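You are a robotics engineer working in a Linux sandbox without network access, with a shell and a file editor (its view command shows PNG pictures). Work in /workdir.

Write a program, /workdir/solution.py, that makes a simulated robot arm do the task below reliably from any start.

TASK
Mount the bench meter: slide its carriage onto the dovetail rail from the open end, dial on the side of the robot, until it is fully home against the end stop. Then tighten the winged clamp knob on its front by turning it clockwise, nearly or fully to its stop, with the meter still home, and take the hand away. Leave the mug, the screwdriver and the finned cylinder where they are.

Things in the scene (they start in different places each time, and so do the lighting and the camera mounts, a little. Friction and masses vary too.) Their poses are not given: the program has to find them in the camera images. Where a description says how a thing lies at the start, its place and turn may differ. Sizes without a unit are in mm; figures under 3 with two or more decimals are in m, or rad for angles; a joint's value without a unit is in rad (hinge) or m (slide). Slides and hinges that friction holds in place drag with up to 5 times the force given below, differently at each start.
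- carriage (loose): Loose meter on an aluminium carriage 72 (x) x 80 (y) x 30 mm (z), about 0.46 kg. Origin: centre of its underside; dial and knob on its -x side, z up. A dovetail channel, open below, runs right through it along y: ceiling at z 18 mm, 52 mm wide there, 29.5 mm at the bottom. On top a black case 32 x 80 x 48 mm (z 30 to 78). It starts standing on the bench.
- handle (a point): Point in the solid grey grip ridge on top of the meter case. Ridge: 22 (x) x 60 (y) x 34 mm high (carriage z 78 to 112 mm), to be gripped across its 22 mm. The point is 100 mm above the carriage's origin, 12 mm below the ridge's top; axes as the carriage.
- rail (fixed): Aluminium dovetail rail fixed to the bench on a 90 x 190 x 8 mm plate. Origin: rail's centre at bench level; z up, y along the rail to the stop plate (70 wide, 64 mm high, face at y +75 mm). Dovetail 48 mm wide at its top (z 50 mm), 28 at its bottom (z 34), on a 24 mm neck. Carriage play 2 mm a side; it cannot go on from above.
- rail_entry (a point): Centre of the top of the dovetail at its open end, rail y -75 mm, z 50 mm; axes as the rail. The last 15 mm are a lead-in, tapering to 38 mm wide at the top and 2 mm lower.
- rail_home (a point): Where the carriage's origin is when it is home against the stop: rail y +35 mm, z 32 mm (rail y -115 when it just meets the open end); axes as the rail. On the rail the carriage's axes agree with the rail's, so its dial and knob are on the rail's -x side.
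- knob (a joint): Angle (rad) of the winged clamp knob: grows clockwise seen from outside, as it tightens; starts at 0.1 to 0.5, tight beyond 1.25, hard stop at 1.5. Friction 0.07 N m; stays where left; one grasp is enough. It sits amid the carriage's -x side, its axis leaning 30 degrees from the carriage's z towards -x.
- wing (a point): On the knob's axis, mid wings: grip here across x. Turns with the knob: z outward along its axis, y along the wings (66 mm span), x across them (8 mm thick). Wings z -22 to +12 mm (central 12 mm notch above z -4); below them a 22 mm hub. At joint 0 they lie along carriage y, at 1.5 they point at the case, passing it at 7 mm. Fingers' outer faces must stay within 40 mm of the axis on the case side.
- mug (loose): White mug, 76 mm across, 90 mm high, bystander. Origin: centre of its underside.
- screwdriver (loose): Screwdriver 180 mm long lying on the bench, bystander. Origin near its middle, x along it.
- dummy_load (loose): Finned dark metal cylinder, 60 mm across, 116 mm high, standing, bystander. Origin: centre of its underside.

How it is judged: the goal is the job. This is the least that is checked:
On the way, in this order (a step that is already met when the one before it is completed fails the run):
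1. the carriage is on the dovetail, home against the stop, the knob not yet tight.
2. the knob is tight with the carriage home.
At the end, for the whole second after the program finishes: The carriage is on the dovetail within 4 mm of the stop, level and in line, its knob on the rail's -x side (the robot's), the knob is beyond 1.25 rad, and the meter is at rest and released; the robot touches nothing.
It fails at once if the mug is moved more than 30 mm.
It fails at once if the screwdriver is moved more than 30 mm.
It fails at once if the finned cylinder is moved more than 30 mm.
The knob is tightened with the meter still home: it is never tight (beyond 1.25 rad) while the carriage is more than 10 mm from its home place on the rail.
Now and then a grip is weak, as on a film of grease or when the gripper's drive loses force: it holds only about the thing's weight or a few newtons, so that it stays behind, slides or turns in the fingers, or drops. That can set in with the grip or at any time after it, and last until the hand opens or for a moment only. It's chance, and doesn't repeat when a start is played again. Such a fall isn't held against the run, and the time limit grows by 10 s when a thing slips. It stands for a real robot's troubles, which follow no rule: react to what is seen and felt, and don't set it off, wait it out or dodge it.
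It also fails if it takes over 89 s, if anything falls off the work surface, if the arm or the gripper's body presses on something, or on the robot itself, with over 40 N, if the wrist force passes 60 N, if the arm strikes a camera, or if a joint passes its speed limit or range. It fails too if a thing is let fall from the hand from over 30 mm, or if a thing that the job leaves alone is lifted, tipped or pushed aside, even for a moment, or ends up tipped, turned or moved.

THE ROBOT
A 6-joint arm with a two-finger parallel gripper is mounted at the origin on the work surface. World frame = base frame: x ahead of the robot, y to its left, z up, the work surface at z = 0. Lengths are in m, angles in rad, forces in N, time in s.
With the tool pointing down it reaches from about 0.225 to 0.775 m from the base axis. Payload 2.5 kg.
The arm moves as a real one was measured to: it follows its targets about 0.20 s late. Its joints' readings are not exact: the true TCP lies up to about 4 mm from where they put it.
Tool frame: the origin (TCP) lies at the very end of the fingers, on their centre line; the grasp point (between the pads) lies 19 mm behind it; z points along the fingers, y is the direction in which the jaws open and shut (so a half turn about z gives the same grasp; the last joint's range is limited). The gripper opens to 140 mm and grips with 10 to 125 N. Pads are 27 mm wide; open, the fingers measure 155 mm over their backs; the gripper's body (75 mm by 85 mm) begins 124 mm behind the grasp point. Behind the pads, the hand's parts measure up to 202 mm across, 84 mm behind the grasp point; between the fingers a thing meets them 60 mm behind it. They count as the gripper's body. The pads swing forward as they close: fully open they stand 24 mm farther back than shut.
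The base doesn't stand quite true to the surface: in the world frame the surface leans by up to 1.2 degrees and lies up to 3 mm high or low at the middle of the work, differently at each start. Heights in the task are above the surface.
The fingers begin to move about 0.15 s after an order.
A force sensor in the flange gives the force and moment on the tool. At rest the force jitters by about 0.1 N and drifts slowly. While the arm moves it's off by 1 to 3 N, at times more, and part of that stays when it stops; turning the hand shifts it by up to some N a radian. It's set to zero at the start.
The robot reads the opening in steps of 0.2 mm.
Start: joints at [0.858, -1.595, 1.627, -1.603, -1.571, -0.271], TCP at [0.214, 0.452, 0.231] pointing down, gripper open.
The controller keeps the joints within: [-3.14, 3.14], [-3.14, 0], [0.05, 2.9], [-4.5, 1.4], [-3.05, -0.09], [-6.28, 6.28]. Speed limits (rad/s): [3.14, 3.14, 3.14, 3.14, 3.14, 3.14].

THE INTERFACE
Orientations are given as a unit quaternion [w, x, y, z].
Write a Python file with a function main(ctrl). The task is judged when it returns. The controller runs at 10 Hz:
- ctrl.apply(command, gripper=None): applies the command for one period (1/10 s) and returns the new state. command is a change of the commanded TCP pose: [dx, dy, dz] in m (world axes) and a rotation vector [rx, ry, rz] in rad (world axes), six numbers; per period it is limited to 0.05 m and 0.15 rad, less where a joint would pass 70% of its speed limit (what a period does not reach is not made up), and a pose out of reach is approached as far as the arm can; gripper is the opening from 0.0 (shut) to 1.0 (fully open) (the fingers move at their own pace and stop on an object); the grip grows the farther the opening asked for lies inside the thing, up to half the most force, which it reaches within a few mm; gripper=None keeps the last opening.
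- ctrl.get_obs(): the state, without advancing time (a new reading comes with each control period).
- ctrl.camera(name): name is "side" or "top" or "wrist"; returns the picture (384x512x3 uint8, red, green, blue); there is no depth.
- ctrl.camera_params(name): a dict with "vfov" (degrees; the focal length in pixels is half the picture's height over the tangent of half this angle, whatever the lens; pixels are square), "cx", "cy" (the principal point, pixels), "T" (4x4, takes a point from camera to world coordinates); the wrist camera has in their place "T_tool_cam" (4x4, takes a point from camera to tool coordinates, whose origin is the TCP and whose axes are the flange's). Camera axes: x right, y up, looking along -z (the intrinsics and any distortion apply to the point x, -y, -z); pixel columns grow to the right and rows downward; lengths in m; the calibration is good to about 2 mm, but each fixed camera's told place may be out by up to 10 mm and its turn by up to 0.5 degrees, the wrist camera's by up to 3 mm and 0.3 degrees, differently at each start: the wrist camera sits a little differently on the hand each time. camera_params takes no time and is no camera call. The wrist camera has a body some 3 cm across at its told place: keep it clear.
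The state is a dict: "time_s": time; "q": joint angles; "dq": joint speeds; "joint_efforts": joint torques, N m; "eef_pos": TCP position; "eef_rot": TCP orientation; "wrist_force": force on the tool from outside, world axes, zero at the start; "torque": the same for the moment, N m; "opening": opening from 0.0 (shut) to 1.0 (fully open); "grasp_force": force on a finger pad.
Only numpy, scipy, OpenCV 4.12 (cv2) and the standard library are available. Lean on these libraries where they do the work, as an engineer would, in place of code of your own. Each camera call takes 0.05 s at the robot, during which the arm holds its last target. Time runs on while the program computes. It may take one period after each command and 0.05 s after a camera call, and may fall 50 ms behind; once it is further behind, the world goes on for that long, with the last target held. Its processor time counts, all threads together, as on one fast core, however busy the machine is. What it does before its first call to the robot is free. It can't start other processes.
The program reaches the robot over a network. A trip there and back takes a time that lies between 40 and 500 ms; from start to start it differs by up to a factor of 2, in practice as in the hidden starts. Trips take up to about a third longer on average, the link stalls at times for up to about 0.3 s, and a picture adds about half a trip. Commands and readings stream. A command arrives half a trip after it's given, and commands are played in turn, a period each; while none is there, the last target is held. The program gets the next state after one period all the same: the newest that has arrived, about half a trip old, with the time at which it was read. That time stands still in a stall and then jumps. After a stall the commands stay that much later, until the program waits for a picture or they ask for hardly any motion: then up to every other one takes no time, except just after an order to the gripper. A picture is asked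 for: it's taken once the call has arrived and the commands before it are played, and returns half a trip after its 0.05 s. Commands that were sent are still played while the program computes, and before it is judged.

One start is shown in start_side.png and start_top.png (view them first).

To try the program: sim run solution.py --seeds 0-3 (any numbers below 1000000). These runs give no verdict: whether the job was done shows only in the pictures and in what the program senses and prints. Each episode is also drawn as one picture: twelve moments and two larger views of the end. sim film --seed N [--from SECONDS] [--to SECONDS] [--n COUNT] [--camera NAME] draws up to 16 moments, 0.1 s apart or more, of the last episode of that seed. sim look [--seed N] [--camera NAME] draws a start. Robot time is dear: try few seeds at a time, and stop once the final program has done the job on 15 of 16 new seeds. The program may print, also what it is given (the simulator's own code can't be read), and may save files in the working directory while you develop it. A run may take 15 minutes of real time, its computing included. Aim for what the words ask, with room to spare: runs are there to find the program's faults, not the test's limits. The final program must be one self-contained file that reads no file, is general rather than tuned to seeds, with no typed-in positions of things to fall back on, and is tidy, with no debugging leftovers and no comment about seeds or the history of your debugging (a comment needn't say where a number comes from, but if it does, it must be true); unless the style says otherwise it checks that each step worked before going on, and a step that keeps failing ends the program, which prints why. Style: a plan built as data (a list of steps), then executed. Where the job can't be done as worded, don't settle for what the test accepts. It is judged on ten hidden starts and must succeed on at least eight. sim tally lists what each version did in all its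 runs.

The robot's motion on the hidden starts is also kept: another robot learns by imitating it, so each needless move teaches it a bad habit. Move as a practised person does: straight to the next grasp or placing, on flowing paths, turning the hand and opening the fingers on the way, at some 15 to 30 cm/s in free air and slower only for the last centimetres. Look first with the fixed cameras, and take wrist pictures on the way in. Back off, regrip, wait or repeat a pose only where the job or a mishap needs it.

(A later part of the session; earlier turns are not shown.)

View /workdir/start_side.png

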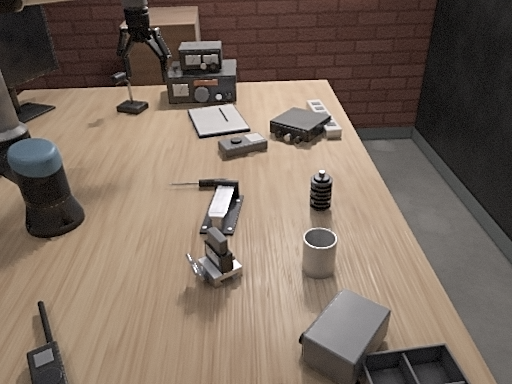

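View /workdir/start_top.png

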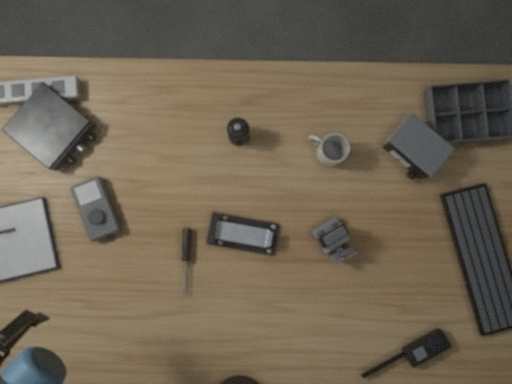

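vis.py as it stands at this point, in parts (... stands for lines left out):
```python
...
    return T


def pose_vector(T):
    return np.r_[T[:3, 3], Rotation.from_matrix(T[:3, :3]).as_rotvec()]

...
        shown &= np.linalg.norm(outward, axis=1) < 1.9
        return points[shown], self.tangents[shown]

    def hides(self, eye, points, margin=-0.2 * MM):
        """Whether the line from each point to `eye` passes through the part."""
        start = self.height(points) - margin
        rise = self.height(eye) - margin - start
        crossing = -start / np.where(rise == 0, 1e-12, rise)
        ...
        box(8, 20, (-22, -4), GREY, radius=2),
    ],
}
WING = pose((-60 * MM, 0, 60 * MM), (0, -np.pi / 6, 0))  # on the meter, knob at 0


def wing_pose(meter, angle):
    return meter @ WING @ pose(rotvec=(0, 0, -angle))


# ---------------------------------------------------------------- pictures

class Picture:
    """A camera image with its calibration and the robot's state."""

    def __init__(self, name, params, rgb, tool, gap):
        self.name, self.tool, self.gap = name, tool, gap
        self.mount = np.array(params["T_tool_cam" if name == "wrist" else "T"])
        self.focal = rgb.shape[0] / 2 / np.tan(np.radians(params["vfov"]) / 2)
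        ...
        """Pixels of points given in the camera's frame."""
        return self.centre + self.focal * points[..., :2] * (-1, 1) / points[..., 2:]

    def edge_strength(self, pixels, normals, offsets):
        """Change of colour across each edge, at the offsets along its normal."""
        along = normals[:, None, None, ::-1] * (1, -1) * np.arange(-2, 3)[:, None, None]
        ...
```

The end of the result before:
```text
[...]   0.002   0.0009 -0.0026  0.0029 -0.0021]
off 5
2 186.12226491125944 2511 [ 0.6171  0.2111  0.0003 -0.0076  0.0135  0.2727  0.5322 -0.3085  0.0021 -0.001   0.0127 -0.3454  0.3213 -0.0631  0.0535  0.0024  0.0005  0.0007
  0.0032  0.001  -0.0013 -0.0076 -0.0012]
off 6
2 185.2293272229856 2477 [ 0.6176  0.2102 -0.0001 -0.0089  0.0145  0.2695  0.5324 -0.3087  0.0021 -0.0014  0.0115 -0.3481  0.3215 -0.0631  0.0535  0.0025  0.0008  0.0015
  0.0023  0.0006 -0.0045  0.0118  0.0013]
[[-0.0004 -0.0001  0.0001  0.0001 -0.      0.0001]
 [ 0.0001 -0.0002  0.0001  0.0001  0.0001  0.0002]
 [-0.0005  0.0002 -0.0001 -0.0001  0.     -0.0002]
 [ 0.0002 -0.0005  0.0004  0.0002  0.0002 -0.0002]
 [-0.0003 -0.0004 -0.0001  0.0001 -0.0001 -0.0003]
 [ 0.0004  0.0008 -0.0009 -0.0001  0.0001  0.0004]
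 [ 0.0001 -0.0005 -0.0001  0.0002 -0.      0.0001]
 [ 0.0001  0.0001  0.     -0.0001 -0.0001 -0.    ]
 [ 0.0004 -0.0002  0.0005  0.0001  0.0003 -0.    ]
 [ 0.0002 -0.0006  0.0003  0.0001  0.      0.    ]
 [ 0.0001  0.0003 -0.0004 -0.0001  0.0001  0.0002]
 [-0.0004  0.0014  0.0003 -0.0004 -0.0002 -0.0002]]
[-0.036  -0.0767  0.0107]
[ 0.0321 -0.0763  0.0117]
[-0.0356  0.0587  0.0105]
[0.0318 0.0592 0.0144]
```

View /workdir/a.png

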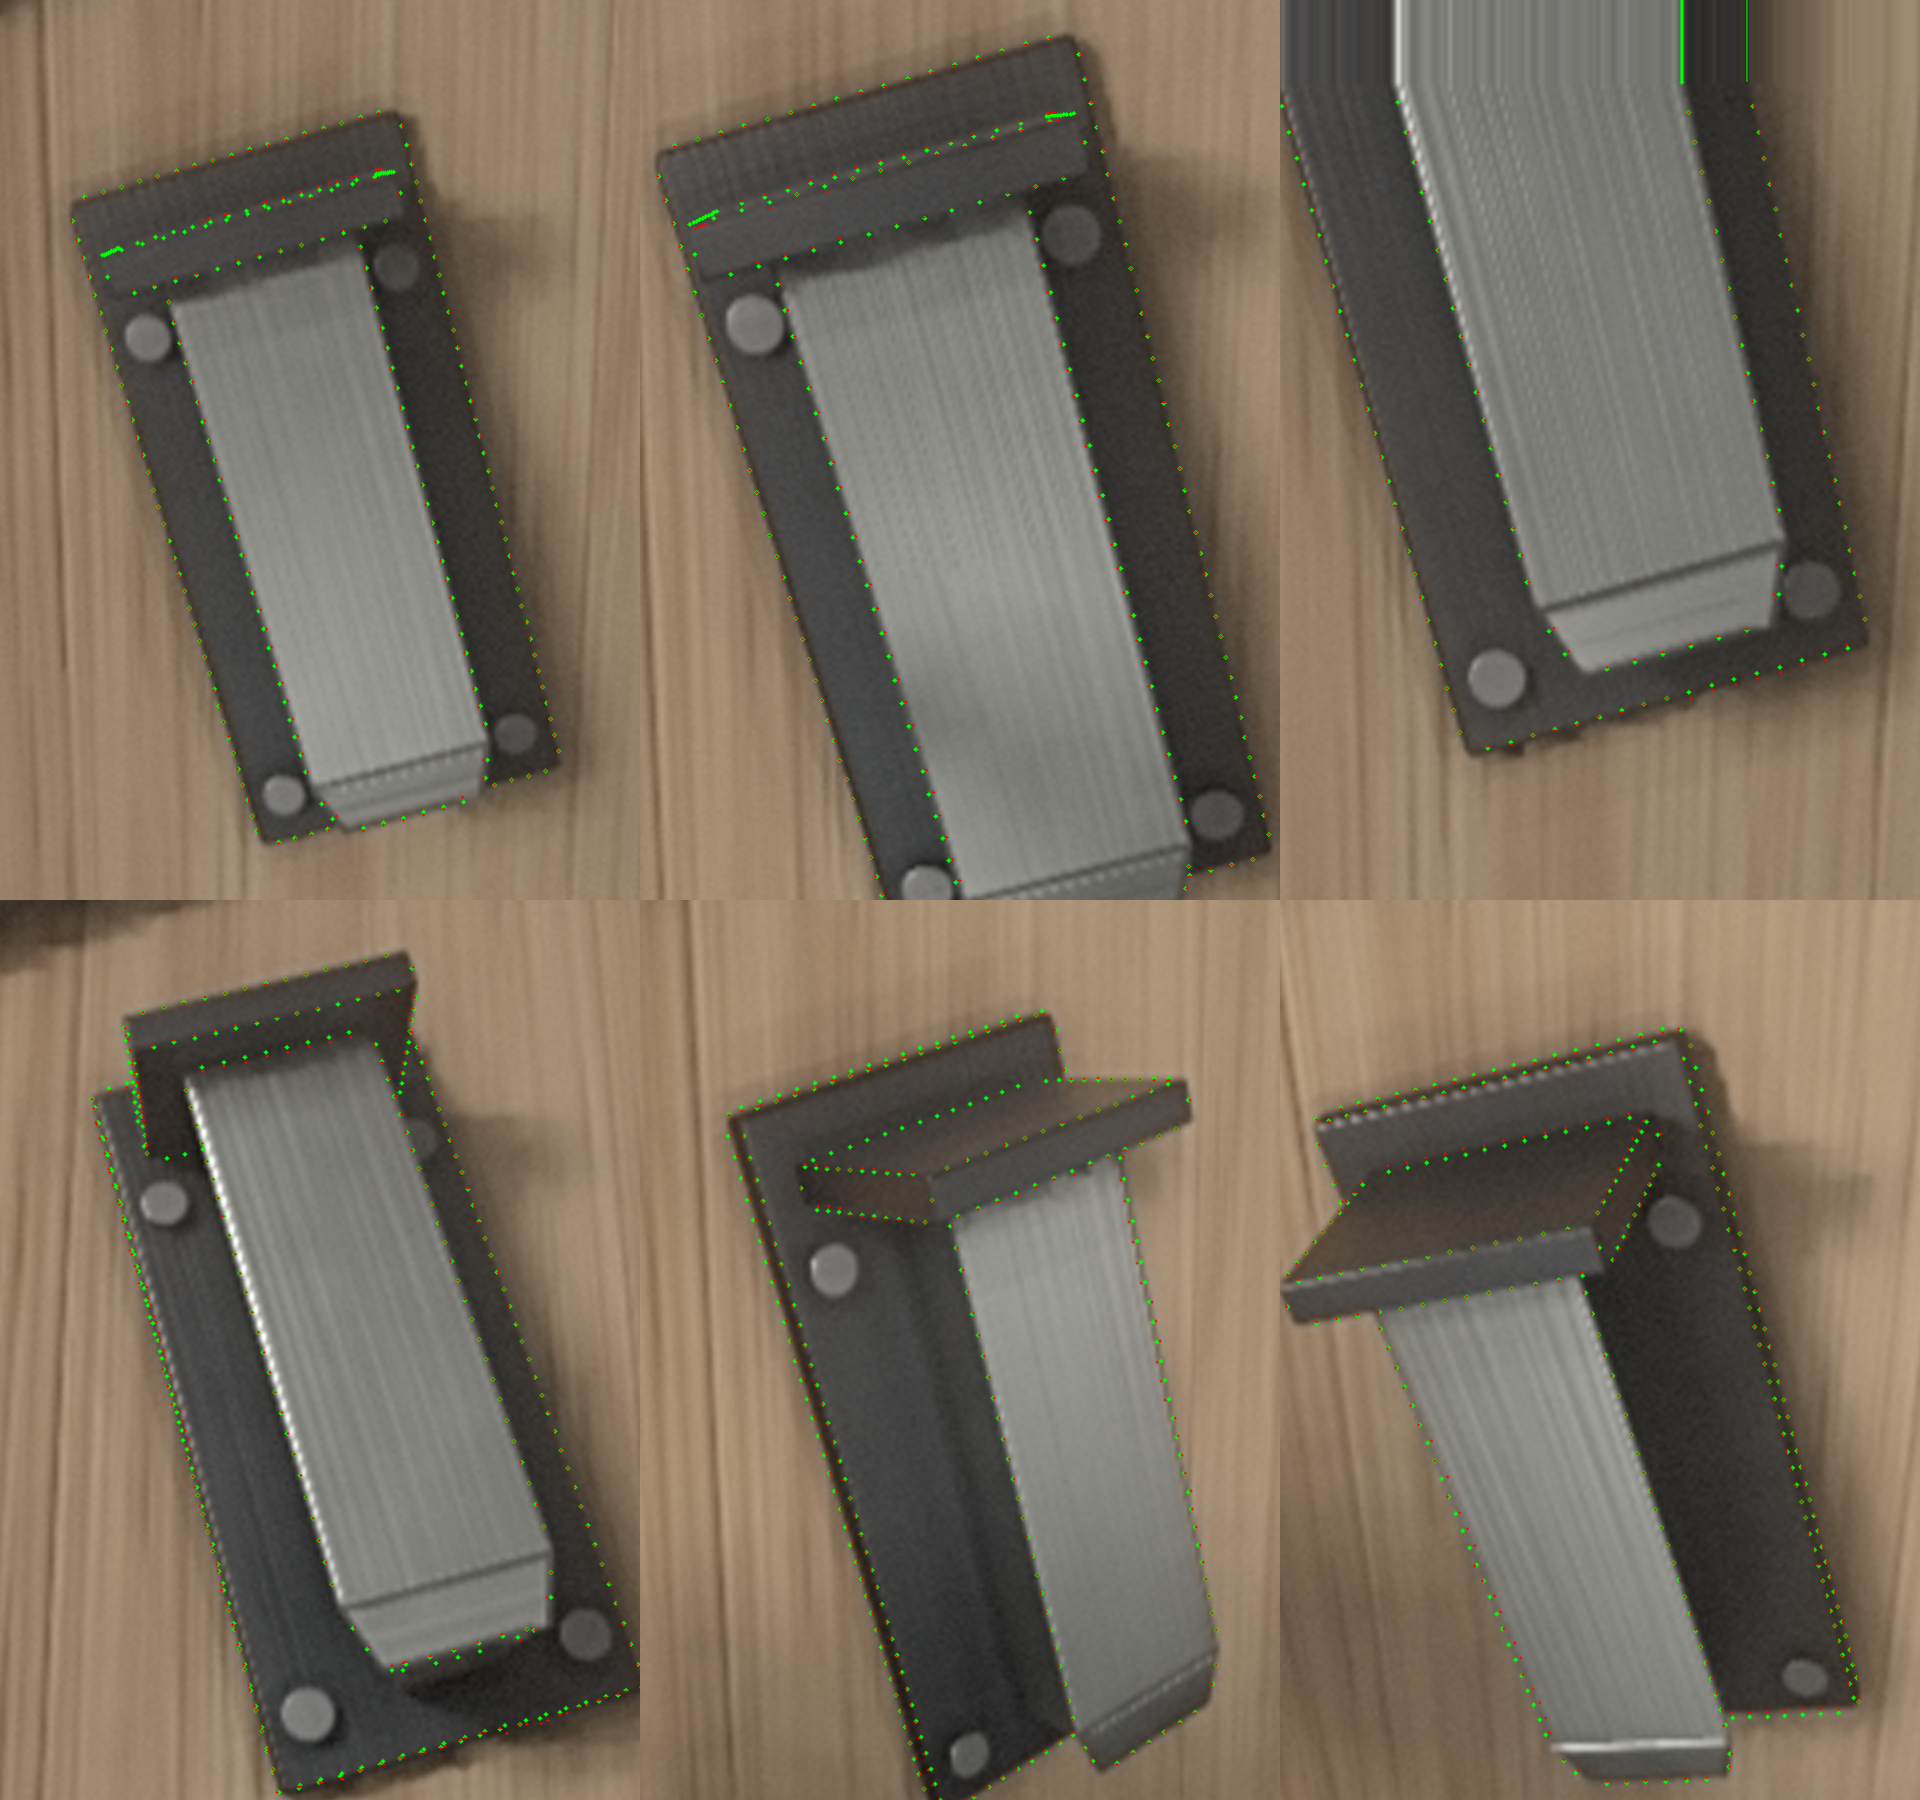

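```bash
cd /workdir; for off in 3 3.5 4; do sed -i -E "s/box\(90, [^D]*DARK/box(90, ($off-95, $off+95), (0, 8), DARK/" vis.py; echo off $off; python3 cal2.py | grep -A1 '^2 ' | tail -2; done
sed -i -E "s/box\(90, [^D]*DARK/box(90, (-91, 99), (0, 8), DARK/; s/-60 \* MM, 0, 60 \* MM/-63 * MM, 0, 53.5 * MM/" vis.py
cp vis.py solution.py; cat >> solution.py <<'E'

    def match(self, parts, anchor, places):
        """How well a sketch of the parts fits with its anchor moved to each place.

        Parts are (corners, shade), far ones first; all is in the camera's frame.
        """
        if anchor[2] > -0.2:
            return np.zeros(len(places))
        outlines = [self.project(corners) for corners, _ in parts]
        halo = int(round(9 * MM * self.focal / -anchor[2]))
        low = np.vstack(outlines).min(0).astype(int) - halo - 2
        size = np.vstack(outlines).max(0).astype(int) + halo + 2 - low
        sketch = np.zeros(size[::-1], np.float32)
        for outline, (_, shade) in zip(outlines, parts):
            hull = cv2.convexHull((outline - low).round().astype(np.int32))
            cv2.fillConvexPoly(sketch, hull, shade)
        inside = np.float32(sketch > 0)
        around = cv2.dilate(inside, None, iterations=halo) - inside
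        shading = sketch - inside * sketch.sum() / inside.sum()
        shifts = (self.project(places) - self.project(anchor)).round().astype(int)
        first = shifts.min(0)
        window = size + np.ptp(shifts, axis=0)
        score = 0
        for image, kernel in ((self.warmth, around / around.sum() - inside / inside.sum()),
                              (self.light, 2 * shading / np.abs(shading).sum())):
            patch = cv2.getRectSubPix(image, window.tolist(),
                                      (low + first + (window - 1) / 2).tolist())
            score = score + cv2.matchTemplate(patch.clip(0.2, 0.9), kernel, cv2.TM_CCORR)
        return score[tuple((shifts - first).T[::-1])]


def finger_solids(gap):
    """Generous outlines of the fingers in the tool frame, to mask what they hide."""
    inner, tip = gap / MM / 2 - 1, 2 - 24 * (gap / MAX_GAP) ** 2
    solids = []
    for side in (-1, 1):
        solids.append(box(30, (side * inner, side * (inner + 11)), (tip - 75, tip)))
        solids.append(box(42, (side * inner, side * (inner + 42)), (tip - 140, tip - 62)))
    return solids


# ---------------------------------------------------------------- the scene

def spread(position_mm, angle_deg):
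    """Covariance of a pose's error, from standard deviations."""
    return np.diag(np.r_[np.ones(3) * position_mm * MM, np.ones(3) * np.radians(angle_deg)] ** 2)


class Scene:
    """Error-state Kalman filter over the things' poses and the calibration errors.

    The meter's pose is kept in the tool's frame while held, else in the rail's.
    """

    PRIORS = {
        "rail": spread((10, 10, 4), (0.7, 0.7, 5)),
        "meter": spread((10, 10, 0.2), (0.05, 0.05, 10)),
        "knob": spread(0.2, (0.1, 0.1, 8)),
        "arm": spread(1.5, 0.15),
        "top": spread(5, 0.25),
        "side": spread(5, 0.25),
        "wrist": spread(1.7, 0.17),
    }
    SLOT = {name: slice(6 * i, 6 * i + 6) for i, name in enumerate(PRIORS)}

    def __init__(self):
        self.state = {name: np.eye(4) for name in self.PRIORS}
        self.state["knob"] = turned(-KNOB_LOOSE)
        self.covariance = block_diag(*self.PRIORS.values())
        self.held = False
        self.last_tool = None

    def frames(self, tool, state=None):
        """World poses of the things and of the true tool, for a tool pose as read."""
        state = state or self.state
        hand = pose(tool[:3, 3]) @ state["arm"] @ pose(-tool[:3, 3]) @ tool
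        meter = (hand if self.held else state["rail"]) @ state["meter"]
        return {"hand": hand, "rail": state["rail"], "meter": meter,
                "knob": meter @ WING @ state["knob"]}

    def reading_for(self, hand):
        """The tool pose to command so that the true tool gets to `hand`."""
        return pose(hand[:3, 3]) @ relative(self.state["arm"], pose(-hand[:3, 3]) @ hand)

    def in_camera(self, picture, state=None):
        state = state or self.state
        frames = self.frames(picture.tool, state)
        camera = picture.mount @ state[picture.name]
        to_camera = np.linalg.inv(frames["hand"] @ camera if picture.name == "wrist" else camera)
        return {name: to_camera @ T for name, T in frames.items()}

    def knob_angle(self):
        return -pose_vector(self.state["knob"])[5]

    def loosen(self, name, covariance):
        self.covariance[self.SLOT[name], self.SLOT[name]] += covariance

    def assume(self, name, T, covariance):
        """Replace what is known about one pose."""
        self.state[name] = T
        self.covariance[self.SLOT[name]] = self.covariance[:, self.SLOT[name]] = 0
        self.loosen(name, covariance)

    def search(self, thing, pictures, guesses, reach):
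        """The best-fitting pose among the guesses, each moved up to `reach` in x and y."""
        steps = np.arange(-reach, reach + MM, 3 * MM)
        moves = np.array(list(product(steps, steps, [0])))
        best_score, best = -np.inf, None
        for guess in guesses:
            score = 0
            for picture in pictures:
                frames = self.in_camera(picture, {**self.state, thing: guess})
                parts = [(transform(frames[body], solid.corners), solid.shade)
                         for body in BODIES[thing] for solid in SHAPES[body]]
                anchor = np.vstack([corners for corners, _ in parts]).mean(0)
                places = anchor + moves @ guess[:3, :3] @ frames[thing][:3, :3].T
                score = score + picture.match(parts, anchor, places) / len(pictures)
            if score.max() > best_score:
                best_score, best = score.max(), pose(moves[score.argmax()]) @ guess
        return best_score, best

    def outline(self, picture, body):
        """The body's edge points that should show, with their pixels and normals."""
        frames = self.in_camera(picture)
        inverse = {name: np.linalg.inv(T) for name, T in frames.items()}
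        edges = [solid.edges_from(inverse[body][:3, 3]) for solid in SHAPES[body]]
        points, tangents = map(np.vstack, zip(*edges))
        seen = transform(frames[body], points)
        pixels = picture.project(seen)
        along = picture.project(transform(frames[body], points + MM * tangents)) - pixels
        shown = ((pixels > 6) & (pixels < picture.size - 7)).all(1)
        shown &= np.linalg.norm(along, axis=1) * -seen[:, 2] > 0.4 * MM * picture.focal
        for name, solids in {**SHAPES, "hand": picture.fingers}.items():
            local = transform(inverse[name], seen)
            for solid in solids:
                shown &= ~solid.hides(inverse[name][:3, 3], local)
        return points[shown], pixels[shown], unit(along[shown])[:, ::-1] * (1, -1)

    def shifted_edges(self, picture, thing, reach):
        """Matches that move the thing's whole outline onto the picture's edges."""
        outlines = [self.outline(picture, body) for body in BODIES[thing]]
        _, pixels, normals = map(np.vstack, zip(*outlines))
        if len(pixels) < 30:
            return []
        shift = picture.best_shift(pixels, normals, reach)
        return [(body, points, pixels + shift, normals)
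                for body, (points, pixels, normals) in zip(BODIES[thing], outlines)]

    def nearest_edges(self, picture, body, reach):
        """Match each edge point to a nearby edge; also give the share that lie on one."""
        points, pixels, normals = self.outline(picture, body)
        if len(points) == 0:
            return (body, points, pixels, normals), 0.0
        offset, found = picture.find_edges(pixels, normals, reach)
        targets = pixels + offset[:, None] * normals
        return ((body, points[found], targets[found], normals[found]),
                np.mean(found & (np.abs(offset) < 1)))

    def update(self, picture, shift):
        """Fit the scene to a picture; return each body's share of confirmed edge points.

        `shift` names the things to use, and by how many pixels each may be off.
        """
        if picture.name == "wrist":
            if self.last_tool is not None:
                moved = pose_vector(relative(self.last_tool, picture.tool))
                travel = np.linalg.norm(moved[:3]) + 0.4 * np.linalg.norm(moved[3:])
                self.loosen("arm", spread(0.3 + 2 * travel, 0.02 + 0.15 * travel))
            self.last_tool = picture.tool
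        prior, information = self.state, np.linalg.inv(self.covariance)

        def state_at(error):
            return {name: prior[name] @ pose(*error[slot].reshape(2, 3))
                    for name, slot in self.SLOT.items()}

        def misses(error, matches):
            frames = self.in_camera(picture, state_at(error))
            return np.concatenate([
                ((picture.project(transform(frames[body], points)) - targets) * normals).sum(1)
                for body, points, targets, normals in matches] + [[0, 0]])

        def solve(start, matches, tolerance):
            residual, J = misses(start, matches), approx_fprime(start, misses, 1e-6, matches)
            error = start
            for _ in range(5):
                miss = residual + J @ (error - start)
                weighted = J.T / (1 + (miss / tolerance) ** 2) / EDGE_NOISE[picture.name] ** 2
                total = information + weighted @ J
                error = error - np.linalg.solve(total, information @ error + weighted @ miss)
            self.state, self.covariance = state_at(error), np.linalg.inv(total)
            return error

        error = np.zeros(len(information))
        error = solve(error, [match for thing, reach in shift.items() if reach
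                              for match in self.shifted_edges(picture, thing, reach)], 5)
        bodies = [body for thing in shift for body in BODIES[thing]]
        for reach in (6, 4, 3, 2, 2) if picture.name == "wrist" else (3, 2, 2):
            matches = [self.nearest_edges(picture, body, reach)[0] for body in bodies]
            error = solve(error, matches, reach / 4)
        return {body: self.nearest_edges(picture, body, 2)[1] for body in bodies}


# ---------------------------------------------------------------- the robot

class Robot:
    """Streams smooth motions and keeps track of the commanded pose."""

    def __init__(self, ctrl):
        self.ctrl = ctrl
        self.obs = ctrl.get_obs()
        self.target = self.tool

    @property
    def tool(self):
        rotation = Rotation.from_quat(self.obs["eef_rot"], scalar_first=True)
        return pose(self.obs["eef_pos"], rotation.as_rotvec())

    @property
    def gap(self):
        return self.obs["opening"] * MAX_GAP

    @property
    def force(self):
        return np.array(self.obs["wrist_force"])

    def command(self, target, gap=None):
        change = np.r_[target[:3, 3] - self.target[:3, 3],
                       pose_vector(target @ np.linalg.inv(self.target))[3:]]
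        self.obs = self.ctrl.apply(change, None if gap is None else gap / MAX_GAP)
        self.target = target

    def wait(self, seconds, until=lambda: False):
        for _ in range(round(seconds / PERIOD)):
            if until():
                break
            self.command(self.target)

    def path(self, waypoints, speed=0.28, turn_rate=1.0, ramp=0.5):
        """One pose a period along a curve that rounds off the waypoints."""
        start = self.target
        knots = np.array([pose_vector(relative(start, T)) for T in [start, *waypoints]])
        degree = min(2, len(waypoints))
        breaks = np.pad(np.linspace(0, 1, len(knots) - degree + 1), degree, "edge")
        curve, u = BSpline(breaks, knots, degree), np.linspace(0, 1, 200)
        steps = np.diff(curve(u), axis=0) / np.repeat([speed, turn_rate], 3)
        time = np.r_[0, np.linalg.norm(steps, axis=1).cumsum()]
        ramp = min(ramp, np.sqrt(ramp * time[-1]))
        pace = np.convolve(np.ones(int(max(time[-1], ramp) / PERIOD) + 1),
                           np.hanning(int(ramp / PERIOD) + 3)[1:-1])
        samples = curve(np.interp(pace.cumsum() / pace.sum() * time[-1], time, u))
        return [start @ pose(sample[:3], sample[3:]) for sample in samples]

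    def move(self, waypoints, gap=None, watch=lambda: None, **pace):
        unloaded = self.force
        for target in self.path(waypoints, **pace):
            self.command(target, gap)
            gap = None
            watch()
            if np.linalg.norm(self.force) > np.linalg.norm(unloaded) + 20:
                raise StepFailed("the hand ran into something")

    def grip(self, width):
        self.command(self.target, gap=0.0)
        self.wait(2.5, lambda: self.gap < width / 2
                  or self.gap < width + 2 * MM and self.obs["grasp_force"] > 30)
        if abs(self.gap - width) > 3 * MM:
            raise StepFailed(f"the fingers shut to {self.gap / MM:.1f} mm, not {width / MM:.0f}")

    def release(self, gap):
        """Start to open the fingers and return as soon as they are clear."""
        clear = min(self.gap + 8 * MM, gap - 2 * MM)
        self.command(self.target, gap)
        self.wait(2.0, lambda: self.gap > clear)
        if self.gap <= clear:
            raise StepFailed("the fingers do not open")

    def picture(self, name):
        if name == "wrist":
            self.wait(ARM_LAG)
        rgb = self.ctrl.camera(name)
        self.obs = self.ctrl.get_obs()
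        return Picture(name, self.ctrl.camera_params(name), rgb, self.tool, self.gap)


# ---------------------------------------------------------------- the job

# The tool in a thing's frame: fingers down, jaws across x, wrist camera on the +y side.
FINGERS_DOWN = pose(rotvec=np.pi * unit(np.array([1.0, 1.0, 0.0])))
RIDGE_GRASP = shifted(z=83) @ FINGERS_DOWN
WING_GRASP = shifted(z=-17) @ FINGERS_DOWN
RIDGE_WIDTH, WING_WIDTH = 22 * MM, 8 * MM
# The meter's origin in the rail's frame, mm.
READY_Y, ENTRY_Y, HOME_Y, HOME_Z = -130, -115, 35, 32
FLOAT_Z = HOME_Z + 1


class Job:
    """The steps of the plan; each raises StepFailed unless it had its effect."""

    def __init__(self, ctrl):
        self.robot = Robot(ctrl)
        self.scene = Scene()

    def frame(self, name):
        return self.scene.frames(self.robot.target)[name]

    def meter_on_rail(self):
        """The meter's position (mm) and turn in the rail's frame."""
        vector = pose_vector(relative(self.frame("rail"), self.frame("meter")))
        return vector[:3] / MM, vector[3:]

    def move_hand(self, waypoints, **options):
        self.robot.move([self.scene.reading_for(T) for T in waypoints], **options)

    def hand_for(self, meter):
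        """The hand's pose that holds the meter at a pose in the rail's frame."""
        return self.frame("rail") @ meter @ np.linalg.inv(self.scene.state["meter"])

    def look(self, needed, **shift):
        support = self.scene.update(self.robot.picture("wrist"), shift)
        for body in needed:
            if support[body] < MIN_SUPPORT:
                raise StepFailed(f"the wrist camera does not see the {body} where expected")

    def check_held(self):
        if self.robot.gap < RIDGE_WIDTH - 4 * MM:
            raise StepFailed("the meter slipped out of the fingers")

    def check_home(self):
        (x, y, z), turn = self.meter_on_rail()
        if HOME_Y - y > 2.5 or np.hypot(x, z - HOME_Z) > 5 or np.linalg.norm(turn) > 0.1:
            raise StepFailed(f"the meter is not home: at {x:.1f}, {y:.1f}, {z:.1f} mm on the rail")

    def survey(self):
        """Find the rail and the meter with the fixed cameras."""
        scene = self.scene = Scene()
        pictures = top, _ = [self.robot.picture(name) for name in ("top", "side")]
        spots = top.spots()
        guesses = [pose(spot) @ turned(np.arctan2(spot[1], spot[0]) + yaw)
                   for spot in spots for yaw in np.radians(range(-80, 81, 10))]
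        rail_score, rail = scene.search("rail", [top], guesses, 45 * MM)
        scene.state["rail"] = rail
        guesses = [relative(rail, pose(spot) @ turned(yaw)) for spot in spots
                   if np.linalg.norm(spot - rail[:3, 3]) > 0.09
                   for yaw in np.radians(range(0, 360, 15))]
        for picture in pictures:
            scene.update(picture, {"rail": 7})
        meter_score, scene.state["meter"] = scene.search("meter", pictures, guesses, 36 * MM)
        if min(rail_score, meter_score) < MIN_SCORE:
            raise StepFailed("the fixed cameras do not show both the rail and the meter")
        for picture in pictures:
            scene.update(picture, {"meter": 0})

    def reach_for_meter(self):
        above = self.frame("meter") @ shifted(z=45) @ RIDGE_GRASP
        self.move_hand([shifted(z=50) @ above, above], gap=100 * MM)
        self.look(["meter"], meter=20)

    def grip_meter(self):
        grasp = self.frame("meter") @ RIDGE_GRASP
        self.move_hand([grasp @ shifted(z=-25), grasp], gap=45 * MM, speed=0.12, ramp=0.3)
        self.robot.grip(RIDGE_WIDTH)
        self.scene.held = True
        self.scene.assume("meter", np.linalg.inv(RIDGE_GRASP), spread((1, 3, 3), (2, 0.4, 0.4)))

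    def carry_to_rail(self):
        """Lift the meter to the rail's height and bring it before the open end."""
        (x, y, z), turn = self.meter_on_rail()
        route = [shifted(x, y, FLOAT_Z) @ pose(rotvec=turn)]
        if y > READY_Y:
            route.append(shifted(x, READY_Y - 20, FLOAT_Z) @ pose(rotvec=turn / 2))
        route += [shifted(0, READY_Y - min(25, abs(x) / 2), FLOAT_Z), shifted(0, READY_Y, FLOAT_Z)]
        self.move_hand([self.hand_for(T) for T in route], watch=self.check_held, speed=0.22)
        self.look(["meter", "rail"], meter=12, rail=12)
        self.check_held()

    def slide_home(self):
        """Slide along the rail, giving way to forces across it, until the stop is felt."""
        robot, axes = self.robot, self.frame("rail")[:3, :3]
        y = self.meter_on_rail()[0][1]
        unloaded, give = robot.force, np.zeros(3)
        self.move_hand([self.hand_for(shifted(0, y + 5, FLOAT_Z))], speed=0.05, ramp=0)
        y += 5
        while y < HOME_Y + 4:
            self.check_held()
            force = (robot.force - unloaded) @ axes
            if y > HOME_Y - 3 and force[1] < -6:
                break
            if np.linalg.norm(force) > 25:
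                raise StepFailed("the meter jams on the rail")
            give += yielding(force) * (1, 0, 1)
            y += PERIOD * np.interp(y, [ENTRY_Y + 15, ENTRY_Y + 45, HOME_Y - 35, HOME_Y - 2],
                                    [40, 110, 110, 12])
            robot.command(self.scene.reading_for(self.hand_for(shifted(*give + (0, y, FLOAT_Z)))))

    def reach_for_knob(self):
        self.robot.release(50 * MM)
        self.scene.held = False
        self.scene.assume("meter", shifted(0, HOME_Y, HOME_Z), spread((1.5, 10, 0.3), (0.2, 0.2, 2)))
        above = self.frame("knob") @ shifted(z=50) @ WING_GRASP
        clear = shifted(z=55) @ self.frame("hand")
        self.move_hand([clear, above @ shifted(z=-65), above])
        self.look(["meter", "knob"], meter=15, rail=0)
        self.check_home()

    def grip_knob(self):
        grasp = self.frame("knob") @ WING_GRASP
        self.move_hand([grasp @ shifted(z=-30), grasp], gap=28 * MM, speed=0.12, ramp=0.3)
        self.unloaded = self.robot.force
        self.robot.grip(WING_WIDTH)

    def turn_knob(self):
        """Turn about the knob's axis, giving way to forces so that the meter stays put."""
        robot, knob = self.robot, self.frame("knob")
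        turn = KNOB_GOAL - self.scene.knob_angle()
        give = np.zeros(3)
        for target in robot.path([self.scene.reading_for(knob @ turned(-turn) @ WING_GRASP)],
                                 turn_rate=0.8):
            give += yielding(robot.force - self.unloaded)
            robot.command(shifted(*give) @ target)
        robot.wait(ARM_LAG)
        self.scene.assume("knob", turned(-KNOB_GOAL), Scene.PRIORS["knob"])
        self.scene.loosen("meter", spread((1.5, 3, 0.1), (0.1, 0.1, 2)))

    def withdraw(self):
        self.robot.release(40 * MM)
        self.move_hand([self.frame("hand") @ shifted(z=-90)], speed=0.2)
        self.look(["meter", "knob"], meter=10, rail=0)
        self.check_home()
        if self.scene.knob_angle() < KNOB_TIGHT:
            raise StepFailed(f"the knob stands at {self.scene.knob_angle():.2f} rad")


Step = namedtuple("Step", "name action")
PLAN = [Step(f.__name__, f) for f in (Job.survey, Job.reach_for_meter, Job.grip_meter, Job.carry_to_rail, Job.slide_home, Job.reach_for_knob, Job.grip_knob, Job.turn_knob, Job.withdraw)]


def main(ctrl):
    job = Job(ctrl)
    for step in PLAN:
        print(f"{job.robot.obs['time_s']:5.1f} s  {step.name}")
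        step.action(job)
E
python3 - <<'E'
s=open('solution.py').read()
def rep(a,b):
    global s
    assert s.count(a)==1,a
    s=s.replace(a,b)
rep("MM = 1e-3\n","""MM = 1e-3
PERIOD, ARM_LAG = 0.1, 0.2
MAX_GAP = 140 * MM
REACH = 0.225, 0.775
KNOB_LOOSE, KNOB_TIGHT, KNOB_GOAL = 0.3, 1.35, 1.48
EDGE_NOISE = {"wrist": 1.0, "top": 2.0, "side": 2.0}  # pixels
MIN_SCORE = 0.3  # of a sketch's match
MIN_SUPPORT = 0.4  # share of a model's edge points that a picture must confirm
""")
rep("def pose_vector",'''def shifted(x=0.0, y=0.0, z=0.0):
    """A translation given in mm."""
    return pose((x * MM, y * MM, z * MM))


def turned(angle):
    return pose(rotvec=(0, 0, angle))


def pose_vector''')
rep('''

def wing_pose(meter, angle):
    return meter @ WING @ pose(rotvec=(0, 0, -angle))
''','''BODIES = {"rail": ["rail"], "meter": ["meter", "knob"]}
''')
rep("points, margin=-0.2 * MM):","points):")
rep("        start = self.height(points) - margin","        margin = -0.2 * MM - 0.4 * self.radius\n        start = self.height(points) - margin")
rep("self.name, self.tool, self.gap = name, tool, gap","self.name, self.tool, self.fingers = name, tool, finger_solids(gap)")
rep("    def edge_strength",'''    def spots(self):
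        """Places on the bench, within reach, where a fixed camera sees something grey."""
        grey = 1 - cv2.resize(self.warmth, None, fx=0.25, fy=0.25,
                              interpolation=cv2.INTER_AREA).clip(0, 1)
        size = 30 * MM * self.focal / self.mount[2, 3] / 4
        blobs = cv2.GaussianBlur(grey, (0, 0), size) - cv2.GaussianBlur(grey, (0, 0), 2 * size)
        rows, columns = np.nonzero((blobs == maximum_filter(blobs, 5)) & (blobs > 0.1))
        slopes = (4 * np.c_[columns, rows] + 1.5 - self.centre) / self.focal
        rays = np.c_[slopes * (1, -1), -np.ones(len(rows))] @ self.mount[:3, :3].T
        eye = self.mount[:3, 3]
        places = (eye + rays * (40 * MM - eye[2]) / rays[:, 2:]) * (1, 1, 0)
        return [place for place in places if REACH[0] < np.linalg.norm(place) < REACH[1]]

    def edge_strength''')
open('solution.py','w').write(s)
E
cat > tail.py <<'E'

# ---- development harness
import pickle, copy, traceback
np.set_printoptions(precision=2,suppress=True,linewidth=150)
_main=main; LOG=dict(pics=[],steps=[],fits=[])
class Proxy:
    def __init__(s,c): s.c=c
    def get_obs(s): return s.c.get_obs()
    def camera_params(s,n): return s.c.camera_params(n)
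    def camera(s,n):
        im=s.c.camera(n); LOG['pics'].append((n,s.c.camera_params(n),im,s.c.get_obs())); return im
    def apply(s,c,g=None):
        o=s.c.apply(c,g); LOG['steps'].append((np.array(c),g,o)); return o
_pi=Picture.__init__
def pi(s,*a): _pi(s,*a); s.idx=len(LOG['pics'])-1
Picture.__init__=pi
def fmt(T): v=pose_vector(T); return np.r_[v[:3]*1000,np.degrees(v[3:])]
_up=Scene.update
def up(s,p,shift):
    before=copy.deepcopy(s.__dict__); r=_up(s,p,shift)
    LOG['fits'].append((p.idx,shift,before,copy.deepcopy(s.__dict__))); f=s.frames(p.tool)
    if p.name=='wrist' or 'meter' in shift and p.name=='side': print('     ',p.name,' '.join(f'{k}={v:.2f}' for k,v in r.items()),'rail',fmt(f['rail']),'m',fmt(relative(f['rail'],f['meter'])),'k %.2f'%s.knob_angle(), ('inhand',fmt(RIDGE_GRASP@s.state['meter'])) if s.held else '')
    return r
Scene.update=up
_se=Scene.search
def se(s,t,p,g,r):
    o=_se(s,t,p,g,r); print('      search',t,len(g),'%.2f'%o[0],fmt(o[1])); return o
Scene.search=se
def main(ctrl):
    key='%d'%(ctrl.camera_params('top')['cx']*1e5%1e6); print('KEY',key)
    try: _main(Proxy(ctrl))
    except Exception: print(traceback.format_exc())
    finally: pickle.dump(LOG,open(f'data/k{key}.pkl','wb'))
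E
cat > go.sh <<'E'
cat solution.py tail.py $2 > dev.py; sim run dev.py --seeds $1 > out.txt 2>&1; cat out.txt >> all.txt
awk '/^seed [0-9]+:/{s=$2; sub(":","",s)} /KEY/{print "mv data/k"$2".pkl data/s"s".pkl"}' out.txt | sh; grep -v -e KEY -e printed: out.txt
E
cat > show.py <<'E'
import sys,pickle
from solution import *
np.set_printoptions(precision=1,suppress=True,linewidth=170,floatmode='fixed',sign=' ')
def tool(o): return pose(o['eef_pos'],Rotation.from_quat(o['eef_rot'],scalar_first=True).as_rotvec())
def load(s): return pickle.load(open(f'data/s{s}.pkl','rb'))
def pic(L,i): n,p,im,o=L['pics'][i]; return Picture(n,p,im,tool(o),o['opening']*.14)
def draw(L,i,sc):
    p=pic(L,i); im=cv2.resize(L['pics'][i][2][...,::-1],None,fx=2,fy=2,interpolation=cv2.INTER_CUBIC); im=cv2.convertScaleAbs(im,alpha=1.3)
    for b in SHAPES:
        for a in sc.outline(p,b)[1]: cv2.circle(im,tuple((a*2+.5).round().astype(int).tolist()),1,(0,255,0),-1)
    return im[:680,200:840]
if __name__=='__main__':
    L=load(sys.argv[1])
    if len(sys.argv)>2:
        p=L['pics'][0][3]['eef_pos'].copy()
        for c,g,o in L['steps']:
            p=p+c[:3]; R=L['fits'][-1][3]['state']['rail']; I=np.linalg.inv(R)
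            if float(sys.argv[2])<=o['time_s']<=float(sys.argv[3]): print('%.2f'%o['time_s'],transform(I,p)*1e3,transform(I,o['eef_pos'])*1e3,'F',o['wrist_force']@R[:3,:3],'T',o['torque']@tool(o)[:3,:3]*100,'gap %.1f gf %.0f'%(o['opening']*140,o['grasp_force']),g if g is None else round(g*140))
    else:
        ims={}
        for i,sh,b,a in L['fits']:
            sc=Scene(); sc.__dict__=a; ims[i]=draw(L,i,sc)
        ims=list(ims.values()); ims+=[ims[0]*0]*(-len(ims)%3)
        cv2.imwrite('a.png',np.vstack([np.hstack(ims[i:i+3]) for i in range(0,len(ims),3)]))
E
sh go.sh 1; python3 show.py 1;  python3 show.py 1 4 40
```

View /workdir/a.png

```text
off 3
2 179.74094794684038 2507 [ 0.6172  0.2124 -0.0007  0.0035  0.0127  0.2694  0.5323 -0.3083  0.0025 -0.0028  0.0113 -0.3482  0.3218 -0.0631  0.0534  0.0021  0.002   0.0013
 -0.0001 -0.     -0.0046  0.0334 -0.0023]
off 3.5
2 179.92262668069432 2515 [ 0.6171  0.2123 -0.0004  0.0011  0.0125  0.27    0.5323 -0.3083  0.0024 -0.0025  0.0118 -0.3472  0.3222 -0.0631  0.0534  0.0022  0.0017  0.0013
  0.0008  0.0004 -0.0036  0.0212 -0.0017]
off 4
2 174.41210071793347 2509 [ 0.6171  0.212   0.     -0.0019  0.0124  0.2706  0.5322 -0.3083  0.0023 -0.0019  0.0123 -0.3463  0.3218 -0.0631  0.0535  0.0023  0.0012  0.0007
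  0.002   0.0009 -0.0026  0.0029 -0.0021]
seed 1: ran (10.4 s, 0.87 s of it while the program computed)
  peaks (forces smoothed over 0.04 s; joint_speed as a share of its limit): {'wrist_N': 12.69, 'joint_speed': 0.25}
      0.0 s  survey
          search rail 170 1.00 [610.05 221.99   0.     0.     0.    16.88]
          search meter 192 0.59 [-216.38 -480.36    0.      0.      0.    -31.88]
          side meter=0.85 knob=0.95 rail [612.37 219.09  -3.31   0.19   0.15  15.13] m [-216.36 -479.01   -0.     -0.      0.    -35.8 ] k 0.32 
      0.2 s  reach_for_meter
          wrist meter=0.91 knob=0.62 rail [612.9  210.4   -2.     0.06   0.74  15.17] m [-216.36 -478.91    0.      0.      0.    -35.15] k 0.32 
      4.8 s  grip_meter
      5.8 s  carry_to_rail
          wrist meter=0.96 knob=0.80 rail=0.93 rail [614.97 211.85  -2.65   0.     0.69  15.51] m [  -5.91 -131.1    32.38    0.08    0.05   -0.36] k 0.32 ('inhand', array([-0.82,  0.99, -0.02, -0.04, -0.06,  0.04]))
      8.8 s  slide_home
    Traceback (most recent call last):
      File "/workdir/dev.py", line 693, in main
        try: _main(Proxy(ctrl))
             ~~~~~^^^^^^^^^^^^^
      File "/workdir/dev.py", line 662, in main
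        step.action(job)
        ~~~~~~~~~~~^^^^^
      File "/workdir/dev.py", line 611, in slide_home
        give += yielding(force) * (1, 0, 1)
                ^^^^^^^^
    NameError: name 'yielding' is not defined
seed 1 drawn, picture: /workdir/pics/film_3_1.png
1 run
4.04 [-226.1 -435.0  145.3] [-233.4 -370.9  160.2] F [ 0.7  1.1  0.0] T [-3.6 -1.9 -0.9] gap 100.1 gf 0 None
4.14 [-223.5 -454.9  138.0] [-230.0 -397.5  154.8] F [ 1.0  0.9  0.5] T [-4.9 -2.6 -0.9] gap 100.1 gf 0 None
4.24 [-221.9 -466.6  130.9] [-227.0 -422.4  148.5] F [ 0.7 -0.0 -0.1] T [-7.8 -5.6  0.4] gap 100.1 gf 0 None
4.34 [-221.4 -470.0  125.7] [-224.5 -443.1  141.5] F [ 0.7 -0.5  0.2] T [-10.6  -9.4  -0.3] gap 100.1 gf 0 None
4.44 [-221.4 -470.1  124.2] [-222.9 -457.3  134.5] F [ 0.6 -0.7  0.2] T [-11.3 -10.1  -0.5] gap 100.1 gf 0 None
4.54 [-221.4 -470.1  124.2] [-222.1 -464.8  129.1] F [ 0.8 -0.1 -0.2] T [-8.5 -8.1 -0.6] gap 100.1 gf 0 None
4.64 [-221.4 -470.1  124.2] [-221.7 -468.1  126.2] F [ 0.7 -0.1  0.1] T [-6.7 -3.9  0.4] gap 100.1 gf 0 None
4.94 [-221.4 -471.4  121.9] [-221.4 -470.0  124.4] F [ 1.0  0.5  0.3] T [-3.2 -1.0 -0.6] gap 100.1 gf 0 45
5.04 [-221.5 -474.6  114.7] [-221.4 -470.4  123.9] F [ 0.5  0.7  0.7] T [-1.2 -0.3  0.8] gap 100.1 gf 0 None
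5.14 [-221.6 -477.4  104.6] [-221.3 -471.6  121.6] F [ 0.9  0.3  0.8] T [-2.3  0.5  0.3] gap 79.8 gf 0 None
5.24 [-221.6 -478.9   94.1] [-221.3 -473.8  116.2] F [ 0.7  0.9  0.1] T [-3.3  0.1 -0.7] gap 54.7 gf 0 None
5.34 [-221.6 -479.3   86.2] [-221.4 -476.2  107.8] F [ 0.4 -0.0  0.3] T [-5.2 -1.1 -0.1] gap 45.0 gf 0 None
5.44 [-221.6 -479.4   83.6] [-221.5 -477.9   98.7] F [ 0.9  0.1  0.1] T [-5.2 -1.4  0.7] gap 45.0 gf 0 None
5.54 [-221.6 -479.4   83.6] [-221.6 -478.7   91.0] F [ 1.4  0.2  0.0] T [-5.8 -1.2  0.1] gap 45.0 gf 0 0
5.64 [-221.6 -479.4   83.6] [-221.6 -479.1   86.6] F [ 0.8  0.3 -0.5] T [-4.6 -0.3  1.0] gap 45.0 gf 0 None
5.74 [-221.6 -479.4   83.6] [-221.6 -479.2   84.7] F [ 3.5 -1.3  2.8] T [-215.0   -3.0   -2.9] gap 24.9 gf 4 None
5.84 [-221.6 -479.4   83.6] [-221.3 -479.7   84.8] F [  0.6   1.2  11.2] T [ 51.9  32.4   1.6] gap 19.9 gf 63 None
5.94 [-221.6 -479.3   84.7] [-221.3 -479.7   84.8] F [-0.3  2.4 13.1] T [ 86.3  44.1   2.0] gap 19.9 gf 63 None
6.04 [-220.7 -478.1   89.2] [-221.3 -479.7   84.9] F [ 0.9  0.5  8.1] T [ 21.2  18.4   1.9] gap 19.9 gf 63 None
6.14 [-216.6 -472.0   96.2] [-221.5 -479.0   85.2] F [ 0.2  0.4 -5.0] T [-2.2 -4.7 -0.2] gap 19.9 gf 61 None
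6.24 [-208.7 -460.3  102.4] [-220.5 -477.1   88.1] F [ 0.3  0.0 -4.6] T [ -8.3 -13.5  -0.4] gap 19.9 gf 61 None
6.34 [-198.4 -445.1  107.0] [-217.0 -472.2   93.5] F [-0.4 -0.4 -5.0] T [ -7.7 -19.0   0.2] gap 19.9 gf 61 None
6.44 [-187.4 -428.8  110.2] [-210.6 -462.9   99.0] F [ 0.8 -0.3 -4.3] T [ -8.4 -17.1   0.6] gap 19.9 gf 61 None
6.54 [-176.2 -412.4  112.4] [-201.7 -450.1  104.0] F [ 0.6  0.5 -4.3] T [ -8.3 -10.7   0.7] gap 19.9 gf 61 None
6.64 [-165.1 -395.9  114.0] [-191.5 -435.2  107.8] F [ 0.6  0.1 -4.1] T [-9.4 -4.3  0.5] gap 19.9 gf 61 None
6.74 [-154.0 -379.5  115.1] [-180.7 -419.3  110.6] F [ 0.9 -0.4 -3.6] T [-8.3 -1.7  1.1] gap 19.9 gf 61 None
6.84 [-142.8 -363.0  115.9] [-169.7 -403.1  112.5] F [ 1.3  1.0 -5.5] T [-7.4 -2.3  1.5] gap 19.9 gf 61 None
6.94 [-131.6 -346.5  116.4] [-158.6 -386.8  114.0] F [ 1.3  1.2 -4.1] T [-7.9 -0.7  0.6] gap 19.9 gf 61 None
7.04 [-120.5 -330.0  116.6] [-147.5 -370.3  115.0] F [ 2.1  1.0 -4.6] T [-8.7 -1.8  1.0] gap 19.9 gf 61 None
7.14 [-109.3 -313.5  116.7] [-136.4 -353.8  115.6] F [ 1.9  1.6 -4.2] T [-8.4 -1.5  1.3] gap 19.9 gf 61 None
7.24 [ -98.2 -296.9  116.7] [-125.2 -337.4  116.0] F [ 1.6  0.7 -5.0] T [-9.0 -1.1  0.7] gap 19.9 gf 61 None
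7.34 [ -87.1 -280.3  116.7] [-114.1 -320.9  116.2] F [ 1.5  1.2 -4.3] T [-8.5 -1.1  1.9] gap 19.9 gf 61 None
7.44 [ -76.1 -263.6  116.7] [-103.0 -304.4  116.3] F [ 2.0  1.7 -3.8] T [-8.8 -1.8  2.1] gap 19.9 gf 61 None
7.54 [ -65.3 -246.9  116.7] [ -91.9 -287.8  116.3] F [ 1.7  1.5 -4.2] T [-8.6 -1.4  2.6] gap 19.9 gf 61 None
7.64 [ -54.5 -230.0  116.7] [ -80.9 -271.2  116.3] F [ 1.9  1.4 -4.1] T [-9.5 -1.5  2.9] gap 19.9 gf 61 None
7.74 [ -43.9 -213.0  116.8] [ -70.0 -254.4  116.3] F [ 2.2  1.1 -3.1] T [-8.0 -1.1  2.8] gap 19.9 gf 61 None
7.84 [ -33.5 -195.8  116.8] [ -59.2 -237.6  116.3] F [ 2.4  2.8 -4.0] T [-8.9 -2.0  2.8] gap 19.9 gf 61 None
7.94 [ -23.4 -178.4  116.8] [ -48.6 -220.7  116.3] F [ 3.3  1.6 -3.4] T [-9.9 -1.5  3.1] gap 19.9 gf 61 None
8.04 [ -14.3 -161.6  116.8] [ -38.1 -203.6  116.4] F [ 2.3  2.4 -4.7] T [-10.7  -1.6   3.1] gap 19.9 gf 61 None
8.14 [  -7.6 -147.3  116.8] [ -28.0 -186.4  116.4] F [ 3.3  2.5 -3.9] T [-11.6   0.8   2.8] gap 19.9 gf 61 None
8.24 [  -4.1 -137.6  116.8] [ -19.0 -169.8  116.4] F [ 3.0  3.1 -4.7] T [-13.1   3.4   3.5] gap 19.9 gf 61 None
8.34 [  -3.2 -132.9  116.8] [ -11.8 -155.2  116.4] F [ 3.5  2.5 -4.6] T [-15.2  10.2   3.9] gap 19.9 gf 61 None
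8.44 [  -3.1 -131.8  116.8] [  -7.2 -144.1  116.3] F [ 3.4  3.5 -4.6] T [-15.5  12.3   3.9] gap 19.9 gf 61 None
8.54 [  -3.1 -131.8  116.8] [  -4.9 -137.2  116.3] F [ 3.4  3.5 -4.7] T [-12.6  11.5   3.4] gap 19.9 gf 61 None
8.64 [  -3.1 -131.8  116.8] [  -3.9 -133.9  116.4] F [ 3.1  3.1 -4.3] T [-10.0   6.0   3.2] gap 19.9 gf 61 None
8.95 [  -0.4 -129.3  116.9] [  -3.4 -131.8  116.3] F [ 3.2  2.7 -4.3] T [-7.5 -0.5  3.6] gap 19.9 gf 61 None
9.05 [   2.3 -126.7  117.0] [  -2.9 -131.2  116.3] F [ 3.2  2.4 -4.5] T [-3.7 -4.9  3.5] gap 19.9 gf 61 None
```

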